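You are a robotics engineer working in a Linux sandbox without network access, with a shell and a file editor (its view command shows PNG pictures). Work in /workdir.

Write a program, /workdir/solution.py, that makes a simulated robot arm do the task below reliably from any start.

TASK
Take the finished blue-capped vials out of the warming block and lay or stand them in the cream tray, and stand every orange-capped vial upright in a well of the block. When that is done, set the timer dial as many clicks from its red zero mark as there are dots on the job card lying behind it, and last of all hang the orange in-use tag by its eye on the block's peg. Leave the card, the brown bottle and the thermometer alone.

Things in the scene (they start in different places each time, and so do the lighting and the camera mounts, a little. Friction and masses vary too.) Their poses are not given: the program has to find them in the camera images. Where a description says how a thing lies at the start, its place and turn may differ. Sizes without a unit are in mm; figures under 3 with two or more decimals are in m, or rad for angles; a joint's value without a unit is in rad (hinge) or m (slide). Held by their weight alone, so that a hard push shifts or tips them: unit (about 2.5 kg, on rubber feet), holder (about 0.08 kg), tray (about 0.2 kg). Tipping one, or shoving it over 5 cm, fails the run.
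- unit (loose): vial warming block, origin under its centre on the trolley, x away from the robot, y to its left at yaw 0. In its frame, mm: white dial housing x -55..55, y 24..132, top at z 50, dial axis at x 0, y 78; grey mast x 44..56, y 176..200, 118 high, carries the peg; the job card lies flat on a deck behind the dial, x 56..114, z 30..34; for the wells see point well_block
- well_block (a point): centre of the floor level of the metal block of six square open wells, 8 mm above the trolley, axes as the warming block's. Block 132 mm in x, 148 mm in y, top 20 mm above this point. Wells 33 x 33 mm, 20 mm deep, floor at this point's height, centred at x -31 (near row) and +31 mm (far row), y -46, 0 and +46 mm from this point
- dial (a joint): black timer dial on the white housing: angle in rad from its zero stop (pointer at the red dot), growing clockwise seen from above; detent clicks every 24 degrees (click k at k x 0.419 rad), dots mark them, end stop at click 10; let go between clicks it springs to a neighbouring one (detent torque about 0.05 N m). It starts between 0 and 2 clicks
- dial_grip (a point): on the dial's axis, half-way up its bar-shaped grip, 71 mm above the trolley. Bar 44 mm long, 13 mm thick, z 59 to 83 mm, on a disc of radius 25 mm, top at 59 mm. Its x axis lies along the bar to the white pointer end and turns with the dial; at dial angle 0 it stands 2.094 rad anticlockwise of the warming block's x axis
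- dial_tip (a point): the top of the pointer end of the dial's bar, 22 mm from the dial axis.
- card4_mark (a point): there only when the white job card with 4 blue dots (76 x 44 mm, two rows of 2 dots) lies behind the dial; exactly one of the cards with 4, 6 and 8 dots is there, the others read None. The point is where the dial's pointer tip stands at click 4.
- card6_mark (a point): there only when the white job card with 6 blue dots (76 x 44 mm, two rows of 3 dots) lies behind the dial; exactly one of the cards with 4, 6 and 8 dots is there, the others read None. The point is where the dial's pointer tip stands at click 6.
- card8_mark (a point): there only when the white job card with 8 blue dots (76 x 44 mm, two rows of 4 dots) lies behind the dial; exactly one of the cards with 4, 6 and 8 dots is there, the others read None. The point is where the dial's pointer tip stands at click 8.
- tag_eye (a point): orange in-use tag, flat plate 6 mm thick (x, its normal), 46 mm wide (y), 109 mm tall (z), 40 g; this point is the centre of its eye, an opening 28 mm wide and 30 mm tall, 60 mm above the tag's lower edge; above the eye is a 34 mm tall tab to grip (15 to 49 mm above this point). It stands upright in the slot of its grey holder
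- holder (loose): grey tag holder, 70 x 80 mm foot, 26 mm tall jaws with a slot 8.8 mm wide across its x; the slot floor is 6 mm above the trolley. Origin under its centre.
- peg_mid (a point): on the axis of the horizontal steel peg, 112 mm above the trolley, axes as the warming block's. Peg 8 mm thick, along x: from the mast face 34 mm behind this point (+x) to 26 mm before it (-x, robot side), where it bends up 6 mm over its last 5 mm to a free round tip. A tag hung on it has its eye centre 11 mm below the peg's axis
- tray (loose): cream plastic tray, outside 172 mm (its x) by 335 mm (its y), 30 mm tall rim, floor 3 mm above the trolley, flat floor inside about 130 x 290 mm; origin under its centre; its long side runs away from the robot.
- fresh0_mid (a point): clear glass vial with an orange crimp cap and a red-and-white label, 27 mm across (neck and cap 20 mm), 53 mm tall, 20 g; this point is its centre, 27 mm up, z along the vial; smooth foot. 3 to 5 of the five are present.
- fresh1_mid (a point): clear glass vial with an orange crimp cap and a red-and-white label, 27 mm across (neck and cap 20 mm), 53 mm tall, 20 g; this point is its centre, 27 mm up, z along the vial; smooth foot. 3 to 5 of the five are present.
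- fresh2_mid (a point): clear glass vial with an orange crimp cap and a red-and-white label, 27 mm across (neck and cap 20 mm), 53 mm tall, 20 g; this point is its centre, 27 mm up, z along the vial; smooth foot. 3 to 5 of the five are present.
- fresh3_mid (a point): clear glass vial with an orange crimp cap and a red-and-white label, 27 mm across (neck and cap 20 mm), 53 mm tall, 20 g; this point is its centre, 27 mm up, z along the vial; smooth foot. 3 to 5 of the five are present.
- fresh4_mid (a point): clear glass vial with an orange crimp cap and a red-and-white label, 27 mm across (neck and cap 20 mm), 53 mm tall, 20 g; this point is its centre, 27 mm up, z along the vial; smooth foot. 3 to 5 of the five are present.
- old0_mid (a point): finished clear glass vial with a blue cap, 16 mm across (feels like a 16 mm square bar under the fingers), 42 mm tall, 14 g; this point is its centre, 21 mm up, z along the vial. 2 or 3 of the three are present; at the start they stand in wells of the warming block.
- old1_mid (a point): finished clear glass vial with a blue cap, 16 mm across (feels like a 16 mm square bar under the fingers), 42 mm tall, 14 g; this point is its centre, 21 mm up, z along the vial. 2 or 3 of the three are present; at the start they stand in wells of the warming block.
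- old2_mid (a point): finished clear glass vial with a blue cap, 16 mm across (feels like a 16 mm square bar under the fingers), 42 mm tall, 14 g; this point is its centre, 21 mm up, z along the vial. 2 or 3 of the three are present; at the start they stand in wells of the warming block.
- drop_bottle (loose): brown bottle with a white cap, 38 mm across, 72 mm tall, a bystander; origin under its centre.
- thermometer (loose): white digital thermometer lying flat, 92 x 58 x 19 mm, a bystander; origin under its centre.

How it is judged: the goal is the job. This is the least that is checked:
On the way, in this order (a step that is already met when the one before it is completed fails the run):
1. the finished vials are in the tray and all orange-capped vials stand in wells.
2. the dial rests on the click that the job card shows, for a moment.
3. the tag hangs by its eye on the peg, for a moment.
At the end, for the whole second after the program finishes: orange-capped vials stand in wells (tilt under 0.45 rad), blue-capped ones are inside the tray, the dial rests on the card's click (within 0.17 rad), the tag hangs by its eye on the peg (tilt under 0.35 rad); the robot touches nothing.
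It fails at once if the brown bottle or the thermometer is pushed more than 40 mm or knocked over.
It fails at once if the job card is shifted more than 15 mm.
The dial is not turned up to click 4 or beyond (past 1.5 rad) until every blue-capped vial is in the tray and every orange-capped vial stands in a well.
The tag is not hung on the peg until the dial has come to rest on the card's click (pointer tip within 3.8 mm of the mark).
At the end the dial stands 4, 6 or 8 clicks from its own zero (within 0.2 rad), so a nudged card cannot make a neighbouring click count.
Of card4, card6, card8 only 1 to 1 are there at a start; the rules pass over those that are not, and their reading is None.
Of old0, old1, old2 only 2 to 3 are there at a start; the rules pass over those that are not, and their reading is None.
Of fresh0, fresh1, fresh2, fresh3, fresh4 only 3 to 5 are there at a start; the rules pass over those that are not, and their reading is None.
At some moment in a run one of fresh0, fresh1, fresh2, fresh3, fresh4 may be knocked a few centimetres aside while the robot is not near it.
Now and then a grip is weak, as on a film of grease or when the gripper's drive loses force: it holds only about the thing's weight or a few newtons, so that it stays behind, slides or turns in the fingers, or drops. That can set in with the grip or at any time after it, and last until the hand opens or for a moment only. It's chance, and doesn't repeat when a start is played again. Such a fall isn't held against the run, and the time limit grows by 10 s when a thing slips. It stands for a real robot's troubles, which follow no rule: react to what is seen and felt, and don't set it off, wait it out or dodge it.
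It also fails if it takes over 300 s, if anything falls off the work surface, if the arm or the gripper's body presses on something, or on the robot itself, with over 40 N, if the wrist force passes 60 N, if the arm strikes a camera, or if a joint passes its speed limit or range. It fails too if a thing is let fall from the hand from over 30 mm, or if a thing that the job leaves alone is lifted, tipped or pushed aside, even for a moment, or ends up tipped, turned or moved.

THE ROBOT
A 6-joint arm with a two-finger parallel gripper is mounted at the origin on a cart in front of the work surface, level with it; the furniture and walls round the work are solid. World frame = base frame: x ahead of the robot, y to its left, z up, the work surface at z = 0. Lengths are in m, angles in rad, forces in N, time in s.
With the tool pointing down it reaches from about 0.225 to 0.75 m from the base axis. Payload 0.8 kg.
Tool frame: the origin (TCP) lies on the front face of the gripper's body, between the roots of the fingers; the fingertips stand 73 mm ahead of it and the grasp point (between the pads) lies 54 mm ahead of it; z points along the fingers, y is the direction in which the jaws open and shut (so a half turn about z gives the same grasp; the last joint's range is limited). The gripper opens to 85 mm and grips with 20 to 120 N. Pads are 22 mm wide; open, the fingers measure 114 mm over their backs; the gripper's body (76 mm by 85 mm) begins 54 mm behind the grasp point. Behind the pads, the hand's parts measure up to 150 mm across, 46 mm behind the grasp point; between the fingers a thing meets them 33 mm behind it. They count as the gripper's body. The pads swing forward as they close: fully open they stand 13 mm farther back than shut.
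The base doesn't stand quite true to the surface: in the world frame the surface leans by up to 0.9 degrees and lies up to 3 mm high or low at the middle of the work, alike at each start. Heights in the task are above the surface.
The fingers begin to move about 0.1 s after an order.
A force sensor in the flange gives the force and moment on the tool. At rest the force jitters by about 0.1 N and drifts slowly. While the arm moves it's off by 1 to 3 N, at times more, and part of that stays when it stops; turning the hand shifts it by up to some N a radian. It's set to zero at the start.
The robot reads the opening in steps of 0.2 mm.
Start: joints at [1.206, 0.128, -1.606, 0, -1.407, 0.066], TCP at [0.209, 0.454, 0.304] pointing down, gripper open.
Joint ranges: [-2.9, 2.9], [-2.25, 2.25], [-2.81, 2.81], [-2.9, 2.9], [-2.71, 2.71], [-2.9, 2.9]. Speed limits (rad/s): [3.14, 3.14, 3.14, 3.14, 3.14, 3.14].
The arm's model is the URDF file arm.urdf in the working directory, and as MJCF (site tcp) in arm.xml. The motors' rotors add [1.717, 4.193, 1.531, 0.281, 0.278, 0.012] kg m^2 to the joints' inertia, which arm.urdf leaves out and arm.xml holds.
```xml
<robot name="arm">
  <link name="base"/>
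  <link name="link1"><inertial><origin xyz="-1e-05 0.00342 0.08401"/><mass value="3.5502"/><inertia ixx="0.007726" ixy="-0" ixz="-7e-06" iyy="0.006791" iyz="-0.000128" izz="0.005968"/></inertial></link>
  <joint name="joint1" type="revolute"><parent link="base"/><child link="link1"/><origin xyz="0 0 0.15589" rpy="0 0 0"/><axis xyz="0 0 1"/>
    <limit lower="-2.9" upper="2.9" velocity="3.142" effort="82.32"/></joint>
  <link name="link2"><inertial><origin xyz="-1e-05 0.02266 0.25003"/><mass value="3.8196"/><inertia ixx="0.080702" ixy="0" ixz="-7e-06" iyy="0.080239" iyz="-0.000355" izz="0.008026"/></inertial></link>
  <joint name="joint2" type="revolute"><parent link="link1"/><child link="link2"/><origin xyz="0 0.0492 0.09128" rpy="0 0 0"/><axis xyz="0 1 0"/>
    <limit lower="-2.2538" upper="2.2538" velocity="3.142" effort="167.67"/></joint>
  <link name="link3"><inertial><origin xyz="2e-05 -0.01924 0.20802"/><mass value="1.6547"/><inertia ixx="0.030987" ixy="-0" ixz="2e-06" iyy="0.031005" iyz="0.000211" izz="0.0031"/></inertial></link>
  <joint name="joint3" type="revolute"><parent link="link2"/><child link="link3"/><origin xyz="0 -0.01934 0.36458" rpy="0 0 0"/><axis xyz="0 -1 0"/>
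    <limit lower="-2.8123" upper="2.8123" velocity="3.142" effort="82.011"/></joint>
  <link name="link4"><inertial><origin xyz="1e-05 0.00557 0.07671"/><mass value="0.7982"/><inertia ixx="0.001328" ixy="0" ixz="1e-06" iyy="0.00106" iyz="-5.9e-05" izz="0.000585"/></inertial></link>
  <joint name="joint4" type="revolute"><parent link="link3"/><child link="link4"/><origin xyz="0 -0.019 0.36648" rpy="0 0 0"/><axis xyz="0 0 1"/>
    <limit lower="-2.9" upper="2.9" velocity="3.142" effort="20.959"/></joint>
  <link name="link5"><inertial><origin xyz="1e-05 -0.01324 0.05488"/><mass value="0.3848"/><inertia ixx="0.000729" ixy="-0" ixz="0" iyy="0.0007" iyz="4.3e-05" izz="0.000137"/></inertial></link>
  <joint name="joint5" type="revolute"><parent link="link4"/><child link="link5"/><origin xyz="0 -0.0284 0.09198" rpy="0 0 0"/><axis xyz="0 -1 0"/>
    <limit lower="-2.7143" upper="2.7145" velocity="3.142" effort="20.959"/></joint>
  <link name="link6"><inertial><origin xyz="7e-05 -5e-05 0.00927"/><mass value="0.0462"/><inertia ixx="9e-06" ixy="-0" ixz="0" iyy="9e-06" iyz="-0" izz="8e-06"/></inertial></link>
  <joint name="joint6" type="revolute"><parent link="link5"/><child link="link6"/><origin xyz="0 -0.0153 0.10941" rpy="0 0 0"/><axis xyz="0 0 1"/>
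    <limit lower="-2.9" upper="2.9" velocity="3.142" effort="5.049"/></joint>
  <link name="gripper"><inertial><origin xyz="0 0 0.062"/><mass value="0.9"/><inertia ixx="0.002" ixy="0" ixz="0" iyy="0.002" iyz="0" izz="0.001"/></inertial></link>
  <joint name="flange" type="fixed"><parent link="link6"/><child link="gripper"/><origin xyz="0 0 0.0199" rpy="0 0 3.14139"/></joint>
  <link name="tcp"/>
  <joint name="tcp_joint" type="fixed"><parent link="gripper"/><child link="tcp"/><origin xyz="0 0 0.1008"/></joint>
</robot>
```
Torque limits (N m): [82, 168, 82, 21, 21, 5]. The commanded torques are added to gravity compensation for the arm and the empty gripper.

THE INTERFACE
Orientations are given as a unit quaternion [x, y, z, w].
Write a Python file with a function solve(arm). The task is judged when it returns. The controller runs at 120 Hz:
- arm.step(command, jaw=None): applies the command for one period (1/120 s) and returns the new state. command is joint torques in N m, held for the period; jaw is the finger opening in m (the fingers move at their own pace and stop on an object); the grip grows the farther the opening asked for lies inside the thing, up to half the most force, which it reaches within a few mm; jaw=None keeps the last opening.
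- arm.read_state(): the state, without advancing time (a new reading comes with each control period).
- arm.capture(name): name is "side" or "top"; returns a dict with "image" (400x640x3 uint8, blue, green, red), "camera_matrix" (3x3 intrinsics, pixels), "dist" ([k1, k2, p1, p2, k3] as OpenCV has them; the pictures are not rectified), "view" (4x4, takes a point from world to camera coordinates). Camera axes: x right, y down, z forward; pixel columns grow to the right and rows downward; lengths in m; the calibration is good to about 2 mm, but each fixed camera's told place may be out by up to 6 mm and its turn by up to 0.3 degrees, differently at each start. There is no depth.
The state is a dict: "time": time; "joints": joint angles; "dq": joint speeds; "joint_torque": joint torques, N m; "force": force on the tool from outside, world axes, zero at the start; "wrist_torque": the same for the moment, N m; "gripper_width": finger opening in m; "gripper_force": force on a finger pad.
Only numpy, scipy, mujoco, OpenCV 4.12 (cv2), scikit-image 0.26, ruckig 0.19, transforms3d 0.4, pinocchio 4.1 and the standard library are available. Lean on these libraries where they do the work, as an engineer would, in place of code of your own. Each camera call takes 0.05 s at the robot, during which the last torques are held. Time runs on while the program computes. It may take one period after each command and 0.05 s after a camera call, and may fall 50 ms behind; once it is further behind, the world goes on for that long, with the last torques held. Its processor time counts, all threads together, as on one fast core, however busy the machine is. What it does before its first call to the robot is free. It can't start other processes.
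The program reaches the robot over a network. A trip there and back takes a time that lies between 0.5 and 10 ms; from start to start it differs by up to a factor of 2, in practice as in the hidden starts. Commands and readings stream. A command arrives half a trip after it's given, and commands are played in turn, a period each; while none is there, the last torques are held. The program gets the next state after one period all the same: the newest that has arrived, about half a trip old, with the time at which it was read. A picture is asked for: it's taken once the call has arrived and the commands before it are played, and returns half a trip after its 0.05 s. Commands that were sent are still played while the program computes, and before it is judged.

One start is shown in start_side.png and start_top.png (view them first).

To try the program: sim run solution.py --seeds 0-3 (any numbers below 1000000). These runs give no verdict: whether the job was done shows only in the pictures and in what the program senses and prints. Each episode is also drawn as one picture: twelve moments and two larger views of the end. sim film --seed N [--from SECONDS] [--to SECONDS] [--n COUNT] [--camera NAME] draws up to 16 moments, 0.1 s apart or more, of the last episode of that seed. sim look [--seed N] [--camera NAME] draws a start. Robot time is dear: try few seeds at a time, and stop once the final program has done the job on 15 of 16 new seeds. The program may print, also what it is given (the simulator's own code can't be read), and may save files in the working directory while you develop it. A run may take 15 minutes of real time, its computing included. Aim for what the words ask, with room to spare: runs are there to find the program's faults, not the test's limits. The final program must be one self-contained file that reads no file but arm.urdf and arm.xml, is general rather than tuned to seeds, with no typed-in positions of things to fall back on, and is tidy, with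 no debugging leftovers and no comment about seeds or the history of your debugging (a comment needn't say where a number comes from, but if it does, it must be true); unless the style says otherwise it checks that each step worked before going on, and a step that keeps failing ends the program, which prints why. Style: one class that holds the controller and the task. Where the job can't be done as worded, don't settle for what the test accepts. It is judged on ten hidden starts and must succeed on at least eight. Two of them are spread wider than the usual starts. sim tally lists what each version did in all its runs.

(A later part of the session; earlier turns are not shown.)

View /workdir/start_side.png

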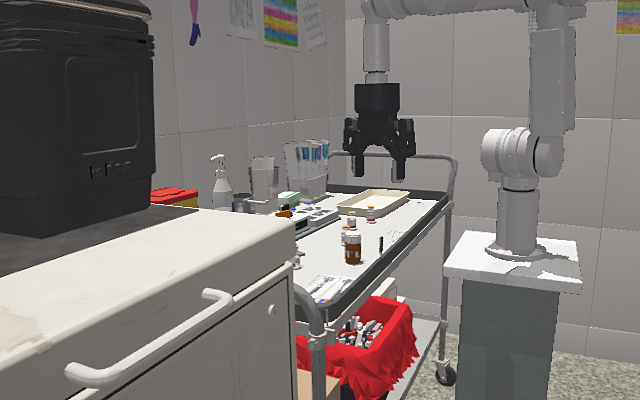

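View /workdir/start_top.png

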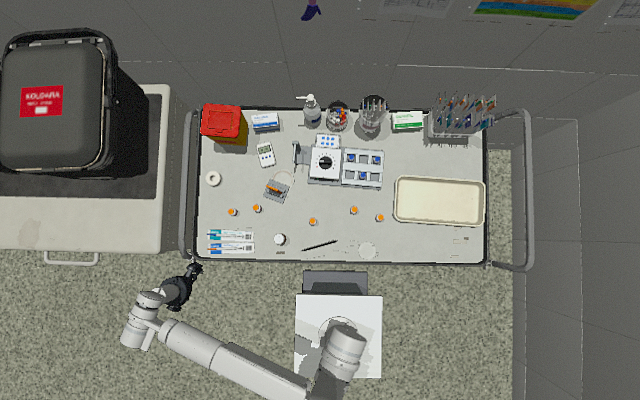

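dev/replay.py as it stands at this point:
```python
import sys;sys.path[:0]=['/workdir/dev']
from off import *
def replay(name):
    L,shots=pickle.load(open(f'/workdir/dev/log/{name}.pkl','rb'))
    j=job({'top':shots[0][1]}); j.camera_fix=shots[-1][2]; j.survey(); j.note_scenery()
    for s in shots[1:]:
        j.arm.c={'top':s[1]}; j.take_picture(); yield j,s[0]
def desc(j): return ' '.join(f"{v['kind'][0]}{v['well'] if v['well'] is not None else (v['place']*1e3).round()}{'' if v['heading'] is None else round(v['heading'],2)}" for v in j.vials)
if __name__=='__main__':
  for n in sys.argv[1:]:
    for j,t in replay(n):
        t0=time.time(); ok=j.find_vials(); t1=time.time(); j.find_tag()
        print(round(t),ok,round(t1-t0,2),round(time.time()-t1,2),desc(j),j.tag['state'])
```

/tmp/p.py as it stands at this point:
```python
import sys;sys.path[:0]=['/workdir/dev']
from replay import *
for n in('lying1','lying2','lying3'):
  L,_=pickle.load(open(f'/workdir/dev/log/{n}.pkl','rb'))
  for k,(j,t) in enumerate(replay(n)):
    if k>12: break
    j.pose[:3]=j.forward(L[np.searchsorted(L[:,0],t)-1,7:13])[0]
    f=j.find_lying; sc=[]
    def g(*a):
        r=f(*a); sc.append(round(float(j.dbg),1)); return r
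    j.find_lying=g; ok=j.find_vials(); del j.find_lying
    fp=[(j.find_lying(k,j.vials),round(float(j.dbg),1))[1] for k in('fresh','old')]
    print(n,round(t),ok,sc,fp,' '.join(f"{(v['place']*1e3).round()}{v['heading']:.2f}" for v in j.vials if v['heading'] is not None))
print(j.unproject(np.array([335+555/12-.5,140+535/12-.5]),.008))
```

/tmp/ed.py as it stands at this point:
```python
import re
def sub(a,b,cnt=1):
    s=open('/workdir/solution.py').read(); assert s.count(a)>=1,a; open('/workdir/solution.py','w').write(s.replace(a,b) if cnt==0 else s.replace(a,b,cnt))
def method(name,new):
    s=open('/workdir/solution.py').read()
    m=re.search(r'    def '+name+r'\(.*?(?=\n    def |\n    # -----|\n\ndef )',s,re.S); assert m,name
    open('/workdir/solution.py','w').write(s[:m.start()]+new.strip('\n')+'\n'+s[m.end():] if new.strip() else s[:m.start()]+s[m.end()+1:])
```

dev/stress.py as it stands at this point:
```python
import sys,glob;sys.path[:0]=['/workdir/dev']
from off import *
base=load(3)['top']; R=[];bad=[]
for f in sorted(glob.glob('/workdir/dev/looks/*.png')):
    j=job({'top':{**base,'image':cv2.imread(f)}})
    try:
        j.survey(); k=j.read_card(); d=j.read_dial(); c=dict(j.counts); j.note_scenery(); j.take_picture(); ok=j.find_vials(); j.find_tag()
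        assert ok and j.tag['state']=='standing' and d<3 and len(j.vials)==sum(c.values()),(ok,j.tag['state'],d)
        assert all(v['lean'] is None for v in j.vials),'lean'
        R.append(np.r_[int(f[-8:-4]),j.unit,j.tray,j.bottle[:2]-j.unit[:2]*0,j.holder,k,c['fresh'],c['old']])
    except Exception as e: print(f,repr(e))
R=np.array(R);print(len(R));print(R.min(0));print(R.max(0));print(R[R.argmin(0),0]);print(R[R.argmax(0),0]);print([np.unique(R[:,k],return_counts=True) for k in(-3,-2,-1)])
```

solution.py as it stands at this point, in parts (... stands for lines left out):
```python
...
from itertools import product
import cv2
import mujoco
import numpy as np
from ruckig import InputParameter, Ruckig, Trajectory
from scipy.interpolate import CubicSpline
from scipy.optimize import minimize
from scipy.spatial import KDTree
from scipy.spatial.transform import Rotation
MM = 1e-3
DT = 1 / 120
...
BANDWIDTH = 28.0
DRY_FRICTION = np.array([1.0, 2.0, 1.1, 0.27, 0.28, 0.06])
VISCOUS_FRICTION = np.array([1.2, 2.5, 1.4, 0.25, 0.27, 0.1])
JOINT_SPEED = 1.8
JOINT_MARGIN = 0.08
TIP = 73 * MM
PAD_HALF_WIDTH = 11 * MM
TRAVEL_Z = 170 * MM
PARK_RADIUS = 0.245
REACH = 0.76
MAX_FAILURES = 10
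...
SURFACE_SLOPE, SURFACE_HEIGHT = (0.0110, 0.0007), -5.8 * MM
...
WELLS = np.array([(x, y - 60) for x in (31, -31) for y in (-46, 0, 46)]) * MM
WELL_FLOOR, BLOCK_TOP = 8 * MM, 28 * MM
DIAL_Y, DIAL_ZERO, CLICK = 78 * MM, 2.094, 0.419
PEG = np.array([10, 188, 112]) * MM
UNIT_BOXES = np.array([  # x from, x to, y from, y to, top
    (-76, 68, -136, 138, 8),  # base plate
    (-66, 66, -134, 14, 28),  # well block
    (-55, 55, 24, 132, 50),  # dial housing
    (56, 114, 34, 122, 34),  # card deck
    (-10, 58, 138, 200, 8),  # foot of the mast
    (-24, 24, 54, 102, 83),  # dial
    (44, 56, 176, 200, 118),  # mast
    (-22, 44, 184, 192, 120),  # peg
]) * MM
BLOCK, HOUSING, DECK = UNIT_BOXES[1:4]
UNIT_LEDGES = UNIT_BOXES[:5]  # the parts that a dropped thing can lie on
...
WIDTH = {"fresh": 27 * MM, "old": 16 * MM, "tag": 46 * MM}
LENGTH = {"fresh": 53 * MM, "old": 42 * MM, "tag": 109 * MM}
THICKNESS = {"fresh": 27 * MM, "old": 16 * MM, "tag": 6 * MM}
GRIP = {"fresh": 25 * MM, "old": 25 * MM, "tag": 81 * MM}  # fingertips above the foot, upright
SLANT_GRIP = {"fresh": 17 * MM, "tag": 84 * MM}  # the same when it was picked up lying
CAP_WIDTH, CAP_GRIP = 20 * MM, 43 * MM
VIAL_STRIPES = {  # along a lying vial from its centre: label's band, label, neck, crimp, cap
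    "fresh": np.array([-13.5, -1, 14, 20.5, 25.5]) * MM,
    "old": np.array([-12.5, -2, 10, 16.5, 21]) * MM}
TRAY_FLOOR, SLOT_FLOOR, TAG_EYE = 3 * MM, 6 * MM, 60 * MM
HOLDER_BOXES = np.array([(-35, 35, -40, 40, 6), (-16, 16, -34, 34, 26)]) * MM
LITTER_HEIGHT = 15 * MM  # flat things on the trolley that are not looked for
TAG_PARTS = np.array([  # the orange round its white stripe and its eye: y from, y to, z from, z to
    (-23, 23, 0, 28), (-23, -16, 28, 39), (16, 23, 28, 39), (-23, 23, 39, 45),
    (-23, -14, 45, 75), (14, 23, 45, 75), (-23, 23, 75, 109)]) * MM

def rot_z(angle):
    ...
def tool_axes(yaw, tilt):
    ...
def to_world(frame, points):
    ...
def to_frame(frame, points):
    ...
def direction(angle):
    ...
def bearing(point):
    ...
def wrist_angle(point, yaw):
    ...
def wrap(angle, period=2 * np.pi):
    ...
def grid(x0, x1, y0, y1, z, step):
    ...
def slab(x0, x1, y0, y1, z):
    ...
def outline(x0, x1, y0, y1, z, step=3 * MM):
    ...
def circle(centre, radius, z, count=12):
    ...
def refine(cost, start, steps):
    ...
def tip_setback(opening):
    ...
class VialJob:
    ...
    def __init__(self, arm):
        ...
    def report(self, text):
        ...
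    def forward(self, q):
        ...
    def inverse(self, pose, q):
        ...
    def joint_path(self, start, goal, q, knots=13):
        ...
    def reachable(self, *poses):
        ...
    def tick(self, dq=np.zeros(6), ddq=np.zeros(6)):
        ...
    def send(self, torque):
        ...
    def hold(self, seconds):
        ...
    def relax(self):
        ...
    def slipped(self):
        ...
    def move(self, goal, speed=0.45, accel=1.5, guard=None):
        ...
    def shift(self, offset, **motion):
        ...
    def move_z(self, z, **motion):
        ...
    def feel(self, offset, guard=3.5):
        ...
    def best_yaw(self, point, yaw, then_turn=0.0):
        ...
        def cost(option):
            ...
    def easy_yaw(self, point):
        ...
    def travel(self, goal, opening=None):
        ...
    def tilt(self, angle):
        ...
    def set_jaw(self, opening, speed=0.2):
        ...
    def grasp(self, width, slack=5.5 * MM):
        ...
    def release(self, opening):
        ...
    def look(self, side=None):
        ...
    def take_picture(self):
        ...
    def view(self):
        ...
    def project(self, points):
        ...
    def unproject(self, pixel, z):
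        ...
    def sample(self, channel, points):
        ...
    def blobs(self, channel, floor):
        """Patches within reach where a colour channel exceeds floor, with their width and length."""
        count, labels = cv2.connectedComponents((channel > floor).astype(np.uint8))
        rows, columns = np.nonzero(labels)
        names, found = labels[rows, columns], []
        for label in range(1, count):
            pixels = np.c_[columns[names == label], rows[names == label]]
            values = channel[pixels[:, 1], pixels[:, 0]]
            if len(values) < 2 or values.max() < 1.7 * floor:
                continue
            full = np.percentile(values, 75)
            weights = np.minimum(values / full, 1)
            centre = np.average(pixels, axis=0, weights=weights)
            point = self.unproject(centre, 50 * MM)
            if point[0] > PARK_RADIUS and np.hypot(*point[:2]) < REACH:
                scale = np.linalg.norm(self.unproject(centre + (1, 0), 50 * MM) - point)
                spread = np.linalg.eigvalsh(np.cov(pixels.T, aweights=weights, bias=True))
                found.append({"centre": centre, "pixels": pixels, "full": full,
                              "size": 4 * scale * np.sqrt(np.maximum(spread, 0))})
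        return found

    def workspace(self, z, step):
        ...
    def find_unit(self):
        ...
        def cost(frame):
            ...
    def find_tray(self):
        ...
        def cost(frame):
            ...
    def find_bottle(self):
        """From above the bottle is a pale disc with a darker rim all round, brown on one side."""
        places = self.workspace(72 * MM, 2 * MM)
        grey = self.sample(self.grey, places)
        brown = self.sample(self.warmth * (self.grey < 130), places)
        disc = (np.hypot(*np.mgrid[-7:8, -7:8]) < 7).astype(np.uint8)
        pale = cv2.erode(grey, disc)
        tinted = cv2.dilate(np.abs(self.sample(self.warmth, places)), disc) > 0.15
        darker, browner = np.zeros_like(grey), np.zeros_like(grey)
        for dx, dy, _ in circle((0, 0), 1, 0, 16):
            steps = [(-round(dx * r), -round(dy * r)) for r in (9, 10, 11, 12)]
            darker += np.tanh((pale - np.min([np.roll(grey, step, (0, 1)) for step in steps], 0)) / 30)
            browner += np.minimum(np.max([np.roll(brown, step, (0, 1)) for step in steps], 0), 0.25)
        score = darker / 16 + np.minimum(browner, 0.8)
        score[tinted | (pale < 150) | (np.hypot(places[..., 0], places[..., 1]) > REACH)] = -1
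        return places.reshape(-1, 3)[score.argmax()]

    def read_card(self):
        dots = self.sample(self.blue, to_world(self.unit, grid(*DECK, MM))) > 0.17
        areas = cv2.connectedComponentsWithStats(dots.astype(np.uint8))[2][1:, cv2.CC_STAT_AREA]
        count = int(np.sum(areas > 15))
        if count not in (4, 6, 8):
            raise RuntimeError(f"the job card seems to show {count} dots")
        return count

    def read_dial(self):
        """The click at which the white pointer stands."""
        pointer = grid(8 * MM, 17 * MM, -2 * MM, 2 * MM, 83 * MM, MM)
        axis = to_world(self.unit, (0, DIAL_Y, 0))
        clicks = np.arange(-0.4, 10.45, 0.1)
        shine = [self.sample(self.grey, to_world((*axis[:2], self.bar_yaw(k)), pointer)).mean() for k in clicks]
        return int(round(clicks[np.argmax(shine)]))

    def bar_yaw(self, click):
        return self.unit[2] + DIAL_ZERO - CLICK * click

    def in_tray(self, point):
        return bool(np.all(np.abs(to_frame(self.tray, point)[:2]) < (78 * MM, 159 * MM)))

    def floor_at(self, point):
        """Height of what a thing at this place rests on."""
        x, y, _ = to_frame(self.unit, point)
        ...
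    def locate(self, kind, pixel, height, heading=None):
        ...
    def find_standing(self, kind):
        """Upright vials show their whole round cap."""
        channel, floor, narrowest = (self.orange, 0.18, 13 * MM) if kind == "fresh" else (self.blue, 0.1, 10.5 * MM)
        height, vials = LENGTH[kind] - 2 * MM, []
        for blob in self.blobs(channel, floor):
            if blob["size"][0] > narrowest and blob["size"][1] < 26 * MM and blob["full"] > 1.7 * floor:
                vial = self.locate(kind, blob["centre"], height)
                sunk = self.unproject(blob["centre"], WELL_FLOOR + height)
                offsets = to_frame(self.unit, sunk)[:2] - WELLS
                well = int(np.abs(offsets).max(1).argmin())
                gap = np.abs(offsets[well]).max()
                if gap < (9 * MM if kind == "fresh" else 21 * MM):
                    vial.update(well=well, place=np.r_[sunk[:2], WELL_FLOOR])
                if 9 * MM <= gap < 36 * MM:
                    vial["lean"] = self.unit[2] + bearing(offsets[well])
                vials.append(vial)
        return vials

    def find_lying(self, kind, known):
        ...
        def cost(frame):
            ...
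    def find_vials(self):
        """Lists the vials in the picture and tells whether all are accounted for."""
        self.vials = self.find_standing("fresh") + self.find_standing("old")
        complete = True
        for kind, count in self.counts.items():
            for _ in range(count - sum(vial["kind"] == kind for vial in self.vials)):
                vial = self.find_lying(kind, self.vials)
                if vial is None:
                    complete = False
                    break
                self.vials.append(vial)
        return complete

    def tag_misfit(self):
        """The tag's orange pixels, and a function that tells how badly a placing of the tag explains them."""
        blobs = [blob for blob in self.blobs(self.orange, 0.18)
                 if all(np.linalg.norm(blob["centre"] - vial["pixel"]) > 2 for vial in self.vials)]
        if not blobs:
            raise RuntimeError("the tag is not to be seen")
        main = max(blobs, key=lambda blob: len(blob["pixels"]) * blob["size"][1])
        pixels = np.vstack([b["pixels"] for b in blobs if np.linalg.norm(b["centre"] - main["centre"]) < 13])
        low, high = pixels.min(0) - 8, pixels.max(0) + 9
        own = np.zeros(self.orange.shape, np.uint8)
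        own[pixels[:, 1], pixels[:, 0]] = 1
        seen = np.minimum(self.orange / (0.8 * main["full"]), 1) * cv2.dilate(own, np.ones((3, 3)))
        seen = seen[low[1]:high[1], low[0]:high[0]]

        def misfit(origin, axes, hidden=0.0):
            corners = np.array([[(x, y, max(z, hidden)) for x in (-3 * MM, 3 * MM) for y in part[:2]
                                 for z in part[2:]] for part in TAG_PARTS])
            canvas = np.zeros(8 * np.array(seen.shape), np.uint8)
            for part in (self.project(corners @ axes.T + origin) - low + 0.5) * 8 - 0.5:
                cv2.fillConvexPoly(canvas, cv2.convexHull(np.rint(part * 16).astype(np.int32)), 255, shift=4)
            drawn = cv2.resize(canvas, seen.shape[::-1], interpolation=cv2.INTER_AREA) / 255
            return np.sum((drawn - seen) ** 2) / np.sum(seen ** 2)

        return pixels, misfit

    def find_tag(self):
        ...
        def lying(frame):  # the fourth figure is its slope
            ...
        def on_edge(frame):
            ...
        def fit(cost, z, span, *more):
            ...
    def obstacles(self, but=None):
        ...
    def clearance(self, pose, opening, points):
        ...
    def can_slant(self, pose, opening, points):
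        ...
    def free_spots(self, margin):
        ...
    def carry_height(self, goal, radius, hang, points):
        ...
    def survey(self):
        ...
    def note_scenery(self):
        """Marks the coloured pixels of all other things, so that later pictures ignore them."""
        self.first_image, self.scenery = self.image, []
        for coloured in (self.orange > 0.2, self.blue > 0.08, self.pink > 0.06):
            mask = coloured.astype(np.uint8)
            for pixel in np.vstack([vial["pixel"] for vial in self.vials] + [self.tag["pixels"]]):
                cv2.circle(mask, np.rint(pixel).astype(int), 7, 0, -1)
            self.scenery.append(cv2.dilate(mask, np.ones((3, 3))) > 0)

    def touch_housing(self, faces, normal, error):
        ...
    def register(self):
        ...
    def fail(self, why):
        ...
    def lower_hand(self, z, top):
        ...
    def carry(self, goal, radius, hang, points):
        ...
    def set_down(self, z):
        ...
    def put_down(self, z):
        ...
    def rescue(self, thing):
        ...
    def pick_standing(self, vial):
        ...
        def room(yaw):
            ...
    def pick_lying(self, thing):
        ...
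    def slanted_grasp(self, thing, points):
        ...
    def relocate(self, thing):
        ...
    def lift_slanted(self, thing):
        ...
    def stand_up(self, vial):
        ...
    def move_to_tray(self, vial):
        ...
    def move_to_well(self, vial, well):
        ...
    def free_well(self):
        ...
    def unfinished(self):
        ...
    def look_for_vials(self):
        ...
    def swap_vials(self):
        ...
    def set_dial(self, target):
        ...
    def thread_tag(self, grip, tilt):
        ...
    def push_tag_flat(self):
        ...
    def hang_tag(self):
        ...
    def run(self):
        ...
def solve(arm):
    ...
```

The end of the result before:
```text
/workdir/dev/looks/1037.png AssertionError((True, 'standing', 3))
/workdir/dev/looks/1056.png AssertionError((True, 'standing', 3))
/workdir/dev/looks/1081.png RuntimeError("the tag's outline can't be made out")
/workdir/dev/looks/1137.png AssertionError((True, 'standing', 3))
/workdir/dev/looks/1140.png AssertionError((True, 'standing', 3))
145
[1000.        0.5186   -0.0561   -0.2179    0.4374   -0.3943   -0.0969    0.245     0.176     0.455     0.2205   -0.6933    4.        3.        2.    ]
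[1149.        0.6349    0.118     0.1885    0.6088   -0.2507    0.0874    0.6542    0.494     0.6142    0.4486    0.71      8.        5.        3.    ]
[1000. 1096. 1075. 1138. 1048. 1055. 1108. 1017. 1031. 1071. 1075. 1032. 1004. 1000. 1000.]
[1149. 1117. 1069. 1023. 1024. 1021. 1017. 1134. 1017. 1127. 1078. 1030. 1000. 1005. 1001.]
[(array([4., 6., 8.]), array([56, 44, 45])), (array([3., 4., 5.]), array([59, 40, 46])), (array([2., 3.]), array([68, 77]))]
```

```bash
cd /workdir; cat >> dev/stress.py <<'E'
print(R[(abs(R[:,7]-.345)>.06)|(abs(R[:,8]-.25)>.08)][:,[0,7,8]])
E
python dev/stress.py | tail -12; python - <<'E'
import cv2,numpy as np
g=lambda s:cv2.imread(f'/workdir/dev/looks/{s}.png')
A=np.hstack([cv2.resize(g(s)[130:200,290:360],(495,495),interpolation=0) for s in(1037,1056,1137,1140)])
B=np.vstack([np.hstack([cv2.resize(g(s)[100:280,185:515],None,fx=3,fy=3,interpolation=2) for s in r]) for r in((1081,1017),(1134,1117))])
cv2.imwrite('/tmp/a.png',np.vstack([A,B]))
E
```

View /tmp/a.png

```text
/workdir/dev/looks/1056.png AssertionError((True, 'standing', 3))
/workdir/dev/looks/1081.png RuntimeError("the tag's outline can't be made out")
/workdir/dev/looks/1137.png AssertionError((True, 'standing', 3))
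/workdir/dev/looks/1140.png AssertionError((True, 'standing', 3))
145
[1000.        0.5186   -0.0561   -0.2179    0.4374   -0.3943   -0.0969    0.245     0.176     0.455     0.2205   -0.6933    4.        3.        2.    ]
[1149.        0.6349    0.118     0.1885    0.6088   -0.2507    0.0874    0.6542    0.494     0.6142    0.4486    0.71      8.        5.        3.    ]
[1000. 1096. 1075. 1138. 1048. 1055. 1108. 1017. 1031. 1071. 1075. 1032. 1004. 1000. 1000.]
[1149. 1117. 1069. 1023. 1024. 1021. 1017. 1134. 1017. 1127. 1078. 1030. 1000. 1005. 1001.]
[(array([4., 6., 8.]), array([56, 44, 45])), (array([3., 4., 5.]), array([59, 40, 46])), (array([2., 3.]), array([68, 77]))]
[[1017.        0.245     0.494 ]
 [1134.        0.6542    0.368 ]]
```

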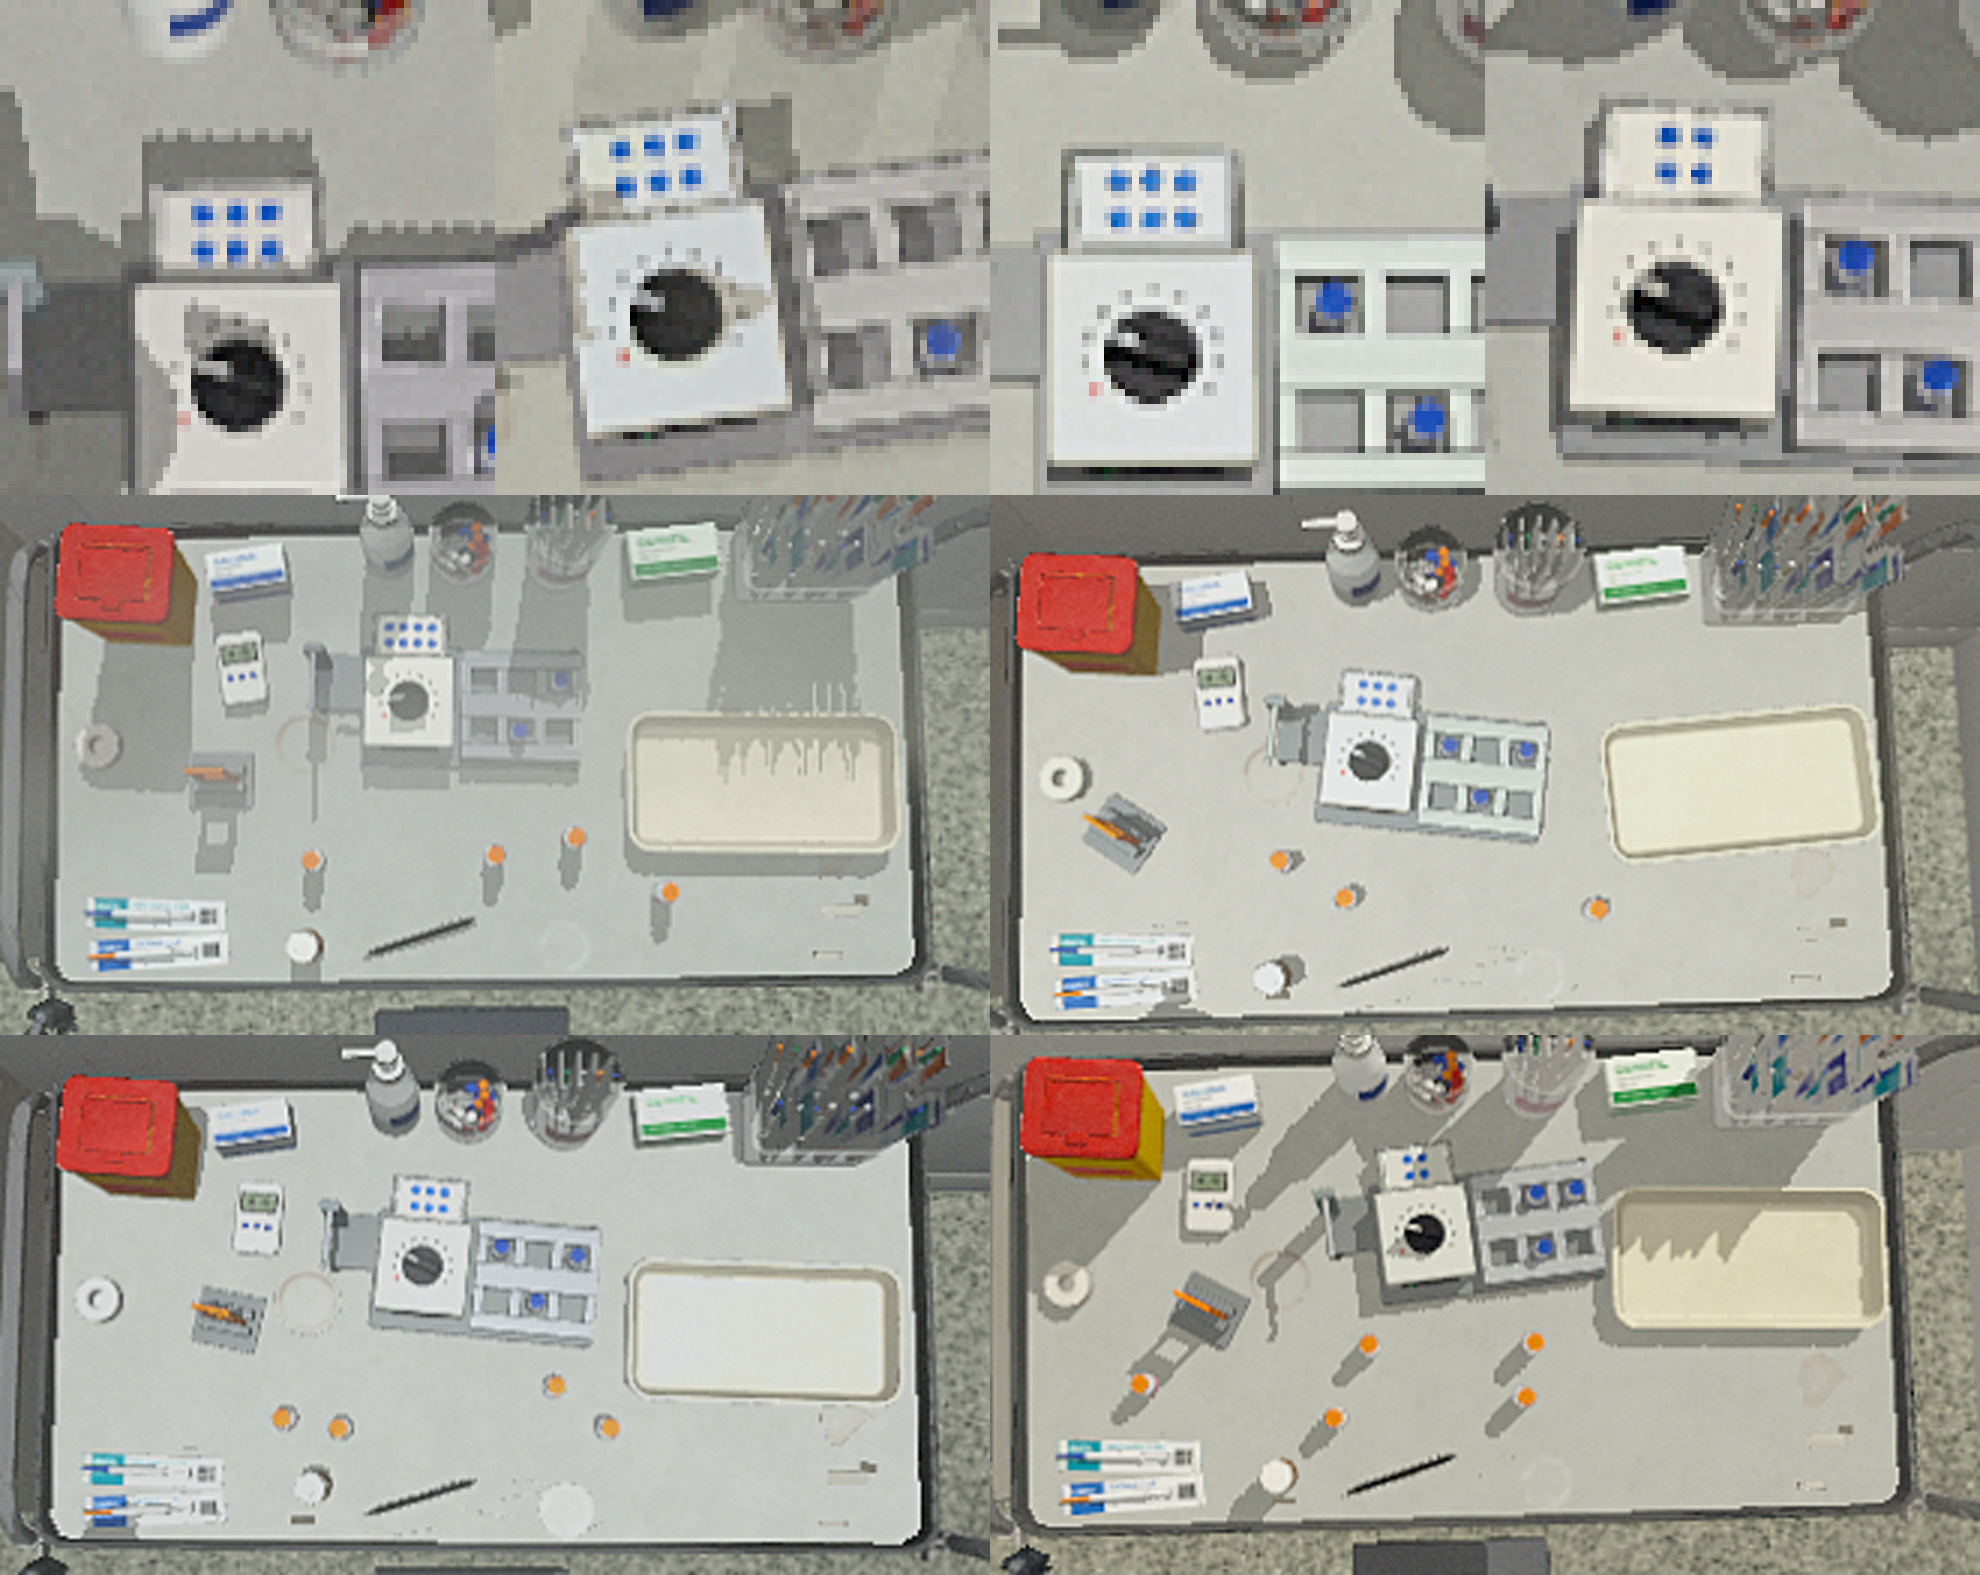

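```bash
cd /workdir; cat > /tmp/p.py <<'E'
import sys,glob;sys.path[:0]=['/workdir/dev']
from replay import *
base=load(3)['top'];D=[];M=[]
def dial(j):
    out=[]
    for r0,r1,w in((8,17,2),(5,14,4),(6,15,5),(6,13,3)):
        P=S.grid(r0*1e-3,r1*1e-3,-w*1e-3,w*1e-3,.083,.001); ax=S.to_world(j.unit,(0,.078,0)); ks=np.arange(-2,13,.05)
        s=np.array([j.sample(j.grey,S.to_world((*ax[:2],j.bar_yaw(k)),P)).mean() for k in ks])
        wt=np.maximum(s-(s.max()+np.median(s))/2,0)*(abs(ks-ks[s.argmax()])<2)
        out.append((ks*wt).sum()/wt.sum())
    return out
for f in sorted(glob.glob('/workdir/dev/looks/*.png')):
    j=job({'top':{**base,'image':cv2.imread(f)}}); j.unit=j.find_unit(); D.append(dial(j))
    o=[b['full'] for b in j.blobs(j.orange,.12) if b['size'][0]>.014 and b['size'][1]<.026]; t=[b['full'] for b in j.blobs(j.orange,.14) if .04<b['size'][1]<.1 and len(b['pixels'])>20]
    b=[b['full'] for b in j.blobs(j.blue,.06) if b['size'][0]>.014 and b['size'][1]<.026 and S.to_frame(j.unit,j.unproject(b['centre'],.05))[1]<.01]
    M.append([int(f[-8:-4]),min(o),min(b),max(t+[0]),j.sample(j.blue,S.to_world(j.unit,S.grid(*S.DECK,.001))).max(),np.median(j.sample(j.grey,S.to_world(j.unit,S.circle((0,.078),.014,.06)))),np.percentile(j.sample(j.orange,S.to_world(j.find_tray(),S.outline(-.076,.076,-.157,.157,.02)[0])),95)])
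D=np.array(D);E=D-np.clip(np.round(D[:,1:2]),0,2);print(E.mean(0),E.std(0),E.min(0),E.max(0))
M=np.array(M);print(M[np.argsort(M[:,2])[:8]]);print(np.median(M,0),M.min(0),M.max(0))
for n in '103337945 96467597 99934382 lying2 95755184'.split():
    for j,t in replay(n): pass
    print(np.round(dial(j),2))
E
python /tmp/p.py
```

```text
[0.0988 0.1797 0.1782 0.1802] [0.3548 0.341  0.343  0.3406] [-0.6138 -0.4931 -0.526  -0.4852] [0.6607 0.8125 0.8174 0.7938]
[[1081.        0.354     0.0813    0.2315    0.2475  133.7043    0.0511]
 [1007.        0.8003    0.1807    0.8543    0.4528   50.0132    0.063 ]
 [1053.        0.6037    0.1903    0.8665    0.3229   91.0518    0.082 ]
 [1031.        0.3017    0.1914    0.6142    0.3428   77.581     0.0675]
 [1116.        0.2994    0.221     0.4644    0.3513   85.2092    0.0678]
 [1016.        0.4522    0.2266    0.3708    0.333    90.7735    0.0649]
 [1077.        0.4124    0.233     0.5549    0.3862   87.6       0.0647]
 [1075.        0.4826    0.2336    0.4614    0.3641   93.5627    0.0612]]
[1074.5       0.8101    0.3827    0.8358    0.4173   62.0758    0.0736] [1000.        0.2994    0.0813    0.2315    0.2274   28.3849    0.0511] [1149.        0.894     0.417     0.8906    0.534   133.7043    0.1053]
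[7.89 7.86 7.85 7.87]
[5.94 5.92 5.92 5.92]
[7.88 7.8  7.78 7.82]
[7.99 7.98 7.95 8.  ]
[4.03 4.02 4.02 4.02]
```

```bash
cd /workdir; cat > /tmp/p.py <<'E'
from ed import *
sub('''            if len(values) < 2 or values.max() < 1.7 * floor:
                continue
''','''            strong = values > 0.25 * values.max()
            pixels, values = pixels[strong], values[strong]
            if len(values) < 2 or values.max() < 1.5 * floor:
                continue
''')
sub('''        channel, floor, narrowest = (self.orange, 0.18, 13 * MM) if kind == "fresh" else (self.blue, 0.1, 10.5 * MM)
        height, vials = LENGTH[kind] - 2 * MM, []
        for blob in self.blobs(channel, floor):
            if blob["size"][0] > narrowest and blob["size"][1] < 26 * MM and blob["full"] > 1.7 * floor:
''','''        channel, narrowest = (self.orange, 13 * MM) if kind == "fresh" else (self.blue, 10.5 * MM)
        height, vials = LENGTH[kind] - 2 * MM, []
        for blob in self.blobs(channel, FAINTEST[kind]):
            if blob["size"][0] > narrowest and blob["size"][1] < 26 * MM:
''')
sub('''                vials.append(vial)
        return vials''','''                if gap < 9 * MM or blob["full"] > FAINTEST[kind] + 0.09:
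                    vials.append(vial)
        return vials''')
sub('''self.blobs(self.orange, 0.18)
                 if all(''','''self.blobs(self.orange, FAINTEST["tag"]) if blob["full"] > 0.18
                 and all(''')
sub("TRAY_FLOOR, SLOT_FLOOR,",'FAINTEST = {"fresh": 0.11, "old": 0.04, "tag": 0.11}  # least colour strength that counts, as in glare\nTRAY_FLOOR, SLOT_FLOOR,')
sub("self.orange > 0.2,","self.orange > 0.15,")
sub('''        dots = self.sample(self.blue, to_world(self.unit, grid(*DECK, MM))) > 0.17
''','''        blue = self.sample(self.blue, to_world(self.unit, grid(*DECK, MM)))
        dots = blue > 0.4 * blue.max()
''')
method('read_dial','''
    def read_dial(self):
        """The click at which the white pointer stands."""
        pointer = grid(6 * MM, 15 * MM, -4 * MM, 4 * MM, 83 * MM, MM)
        axis = to_world(self.unit, (0, DIAL_Y, 0))[:2]
        clicks = np.arange(-2, 12, 0.1)
        shine = np.array([self.sample(self.grey, to_world((*axis, self.bar_yaw(k)), pointer)).mean()
                          for k in clicks])
        weights = np.maximum(shine - (shine.max() + np.median(shine)) / 2, 0)
        weights[np.abs(clicks - clicks[shine.argmax()]) > 2] = 0
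        return int(np.clip(round(np.average(clicks, weights=weights)), 0, 10))
''')
sub("score[tinted | (pale < 150) | (np.hypot(places[..., 0], places[..., 1]) > REACH)] = -1","""score[tinted | (pale < 150) | (np.hypot(places[..., 0], places[..., 1]) > REACH - 0.06)] = -1
        score[:15] = -1""")
E
PYTHONPATH=/tmp python /tmp/p.py; sed -i 's/ and d<3//; s/        R.append(/        for kind in ("fresh","old"): assert len(j.find_standing(kind))==c[kind]\n        assert j.tag_fit<.45,j.tag_fit\n&/; s/^base=/_t=S.refine\ndef rf(c,s,st):\n    r=_t(c,s,st)\n    if st[2]==.06 and getattr(S.VialJob,"arm_",0): S.VialJob.tag_fit=r[1]; S.VialJob.arm_=0\n    return r\nS.refine=rf\nbase=/; s/^    try:/    S.VialJob.arm_=1\n    try:/' dev/stress.py; python dev/stress.py; python dev/replay.py lying1 lying2 95755184 103337945 102499728| cut -c1-190
```

```text
150
[1000.        0.5186   -0.0561   -0.2179    0.4374   -0.3943   -0.0969    0.2849    0.176     0.4409    0.221    -0.6974    4.        3.        2.    ]
[1149.        0.6349    0.118     0.1885    0.6088   -0.2507    0.0874    0.3747    0.304     0.614     0.4485    0.7026    8.        5.        3.    ]
[1000. 1096. 1075. 1138. 1048. 1055. 1108. 1017. 1031. 1037. 1075. 1032. 1004. 1000. 1000.]
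[1149. 1117. 1069. 1023. 1024. 1021. 1017. 1045. 1074. 1127. 1078. 1030. 1000. 1005. 1001.]
[(array([4., 6., 8.]), array([57, 47, 46])), (array([3., 4., 5.]), array([62, 41, 47])), (array([2., 3.]), array([71, 79]))]
[[1017.        0.2849    0.228 ]]
22 True 0.12 0.11 f[473. -16.   0.] f[411. 228.   0.] f[ 378. -235.    0.] o2 o4 o[ 378. -124.    0.]2.08 standing
36 True 0.24 0.13 f[473. -16.   0.] f[411. 228.   0.] f[ 377. -235.    0.] o4 o[ 378. -124.    0.]2.07 o[ 562. -314.    3.]1.52 standing
49 True 0.4 0.12 f[473. -16.   0.] f[411. 228.   0.] f[ 378. -235.    0.] o[ 377. -124.    0.]2.07 o[610. -27.  28.]1.59 o[ 562. -314.    3.]1.52 standing
64 True 0.38 0.12 f[446.  18.   0.] f[411. 228.   0.] f[ 403. -318.    0.]4.9 o[ 378. -124.    0.]2.08 o[610. -27.  28.]1.59 o[ 562. -314.    3.]1.52 standing
11 True 0.03 0.12 f[473. -16.   0.] f[411. 228.   0.] f[ 377. -235.    0.] o0 o2 o4 standing
25 True 0.14 0.11 f[473. -16.   0.] f[411. 228.   0.] f[ 378. -235.    0.] o2 o4 o[613. -53.  28.]4.87 standing
40 True 0.16 0.12 f[473. -16.   0.] f[411. 228.   0.] o2 o4 f[ 406. -309.    0.]1.03 o[614. -53.  28.]4.86 standing
56 True 0.35 0.17 f[411. 228.   0.] o2 o4 f[ 406. -309.    0.]1.02 f[400. -56.   0.]0.32 o[614. -53.  28.]4.85 standing
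57 True 0.29 0.15 f[411. 228.   0.] o2 o4 f[ 406. -309.    0.]1.01 f[400. -56.   0.]0.36 o[614. -53.  28.]4.85 standing
66 True 0.4 0.21 f[411. 228.   0.] o2 o[ 565. -200.    3.] f[375. -25.   0.]0.55 f[ 406. -309.    0.]1.01 o[614. -53.  28.]4.83 standing
77 True 0.47 0.19 f[411. 228.   0.] o2 o[ 565. -200.    3.] f[375. -25.   0.]0.54 f[ 407. -309.    0.]1.02 o[ 589. -273.    3.]4.29 standing
84 True 0.52 0.22 f[411. 228.   0.] o2 o[ 565. -200.    3.] f[375. -25.   0.]0.55 f[ 407. -309.    0.]1.02 o[ 589. -273.    3.]4.28 standing
95 True 0.4 0.23 f[411. 228.   0.] o[ 565. -200.    3.] o[ 539. -323.    3.] f[375. -25.   0.]0.55 f[ 407. -309.    0.]1.01 o[ 589. -273.    3.]4.29 standing
108 True 0.46 0.21 f[411. 228.   0.] f[ 403. -103.    0.] o[ 565. -200.    3.] o[ 539. -323.    3.] f[ 406. -309.    0.]1.02 o[ 590. -273.    3.]4.32 standing
121 True 0.36 0.35 f0 f[411. 228.   0.] o[ 565. -200.    3.] o[ 539. -323.    3.] f[ 406. -309.    0.]1.01 o[ 589. -273.    3.]4.27 standing
135 True 0.14 0.22 f0 f[411. 228.   0.] f[ 342. -264.    0.] o[ 565. -200.    3.] o[ 539. -323.    3.] o[ 590. -273.    3.]4.34 standing
149 True 0.24 0.31 f1 f0 f[411. 228.   0.] o[ 565. -200.    3.] o[ 540. -323.    3.] o[ 590. -273.    3.]4.31 standing
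165 True 0.19 0.2 f2 f1 f0 o[ 565. -200.    3.] o[ 539. -323.    3.] o[ 589. -273.    3.]4.31 standing
173 True 0.24 0.34 f2 f1 f0 o[ 565. -200.    3.] o[ 539. -323.    3.] o[ 589. -273.    3.]4.29 standing
185 True 0.18 0.15 f2 f1 f0 o[ 565. -200.    3.] o[ 540. -323.    3.] o[ 589. -273.    3.]4.27 edgewise
190 True 0.23 0.13 f2 f1 f0 o[ 565. -200.    3.] o[ 539. -323.    3.] o[ 589. -273.    3.]4.29 edgewise
195 True 0.2 0.19 f2 f1 f0 o[ 565. -200.    3.] o[ 539. -323.    3.] o[ 590. -273.    3.]4.32 edgewise
200 True 0.29 0.14 f2 f1 f0 o[ 565. -200.    3.] o[ 539. -323.    3.] o[ 589. -273.    3.]4.28 edgewise
205 True 0.2 0.18 f2 f1 f0 o[ 565. -200.    3.] o[ 540. -323.    3.] o[ 590. -273.    3.]4.34 edgewise
209 True 0.21 0.25 f2 f1 f0 o[ 565. -200.    3.] o[ 539. -323.    3.] o[ 590. -273.    3.]4.32 edgewise
214 True 0.15 0.09 f2 f1 f0 o[ 565. -200.    3.] o[ 539. -323.    3.] o[ 590. -273.    3.]4.32 edgewise
219 True 0.14 0.09 f2 f1 f0 o[ 565. -200.    3.] o[ 539. -323.    3.] o[ 589. -273.    3.]4.31 edgewise
224 True 0.13 0.09 f2 f1 f0 o[ 565. -200.    3.] o[ 539. -323.    3.] o[ 589. -273.    3.]4.29 edgewise
11 True 0.03 0.1 f[472. 211.   0.] f[463.  -1.   0.] f[448. 100.   0.] o2 o0 o4 standing
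18 True 0.13 0.11 f[472. 211.   0.] f[463.  -1.   0.] f[448. 100.   0.] o2 o4 o[ 568. -127.    0.]3.3 standing
28 True 0.13 0.11 f[472. 211.   0.] f[463.  -1.   0.] f[448. 100.   0.] o2 o4 o[ 571. -207.    3.]3.47 standing
37 True 0.11 0.11 f[472. 211.   0.] f[463.  -1.   0.] f[448. 100.   0.] o2 o[ 566. -283.    3.] o[ 571. -207.    3.]3.45 standing
48 True 0.12 0.12 f[472. 211.   0.] f[463.  -1.   0.] f[392. 147.   0.] o[ 588. -358.    3.] o[ 566. -283.    3.] o[ 571. -207.    3.]3.43 standing
59 True 0.11 0.1 f[532. -24.  28.] f[472. 211.   0.] f[392. 147.   0.] o[ 588. -357.    3.] o[ 566. -283.    3.] o[ 571. -207.    3.]3.45 standing
68 True 0.18 0.11 f[472. 211.   0.] f[392. 147.   0.] o[ 588. -358.    3.] o[ 566. -283.    3.] f[482. -22.   0.]2.97 o[ 571. -207.    3.]3.44 standing
77 True 0.24 0.11 f[472. 211.   0.] f[392. 147.   0.] o[ 588. -358.    3.] o[ 566. -283.    3.] f[425. -79.   0.]1.04 o[ 571. -207.    3.]3.44 standing
92 True 0.17 0.16 f[472. 211.   0.] f[392. 147.   0.] f[ 365. -142.    0.] o[ 588. -357.    3.] o[ 566. -283.    3.] o[ 571. -207.    3.]3.44 standing
105 True 0.2 0.19 f0 f[472. 211.   0.] f[392. 147.   0.] o[ 588. -358.    3.] o[ 566. -283.    3.] o[ 571. -207.    3.]3.45 standing
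117 True 0.33 0.19 f0 f[472. 211.   0.] o[ 588. -357.    3.] o[ 566. -283.    3.] f[430.  22.   0.]4.81 o[ 571. -207.    3.]3.46 standing
131 True 0.21 0.2 f0 f[472. 211.   0.] f[465. 104.   0.] o[ 588. -357.    3.] o[ 566. -283.    3.] o[ 571. -207.    3.]3.46 standing
144 True 0.19 0.2 f1 f0 f[472. 211.   0.] o[ 588. -358.    3.] o[ 566. -283.    3.] o[ 571. -207.    3.]3.43 standing
155 True 0.15 0.15 f2 f1 f0 o[ 588. -357.    3.] o[ 566. -283.    3.] o[ 571. -207.    3.]3.42 standing
163 True 0.19 0.21 f2 f1 f0 o[ 588. -357.    3.] o[ 566. -283.    3.] o[ 571. -207.    3.]3.44 standing
187 True 0.17 0.22 f2 f1 f0 o[ 588. -358.    3.] o[ 566. -283.    3.] o[ 571. -207.    3.]3.43 hanging
31 True 0.04 0.16 f[ 448. -122.    0.] f[443.  17.   0.] f[394. 207.   0.] o2 o4 o[ 538. -258.    3.] standing
40 True 0.04 0.18 f[ 449. -122.    0.] f[443.  17.   0.] f[394. 207.   0.] o2 o[ 538. -258.    3.] o[ 486. -306.    3.] standing
51 True 0.03 0.17 f[ 449. -122.    0.] f[443.  17.   0.] f[394. 207.   0.] o[ 538. -258.    3.] o[ 534. -358.    3.] o[ 486. -306.    3.] standing
64 True 0.04 0.16 f0 f[443.  17.   0.] f[323. 217.   0.] o[ 538. -258.    3.] o[ 534. -358.    3.] o[ 486. -306.    3.] standing
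77 True 0.04 0.21 f1 f0 f[323. 217.   0.] o[ 538. -258.    3.] o[ 534. -358.    3.] o[ 486. -306.    3.] standing
93 True 0.03 0.18 f2 f1 f0 o[ 538. -258.    3.] o[ 534. -358.    3.] o[ 486. -306.    3.] standing
102 True 0.03 0.17 f2 f1 f0 o[ 538. -258.    3.] o[ 534. -358.    3.] o[ 486. -306.    3.] standing
113 True 0.03 0.13 f2 f1 f0 o[ 538. -258.    3.] o[ 534. -358.    3.] o[ 486. -306.    3.] hanging
11 True 0.03 0.13 f[473. -16.   0.] f[411. 228.   0.] f[ 378. -235.    0.] o0 o2 o4 standing
24 True 0.04 0.11 f[473. -16.   0.] f[411. 228.   0.] f[ 377. -235.    0.] o0 o2 o4 edgewise
29 True 0.03 0.11 f[473. -16.   0.] f[411. 228.   0.] f[ 378. -235.    0.] o0 o2 o4 lying
40 True 0.03 0.1 f[473. -16.   0.] f[411. 228.   0.] f[ 377. -235.    0.] o0 o2 o4 lying
60 True 0.03 0.11 f[446.  18.   0.] f[411. 228.   0.] f[ 377. -235.    0.] o0 o2 o4 hanging
```

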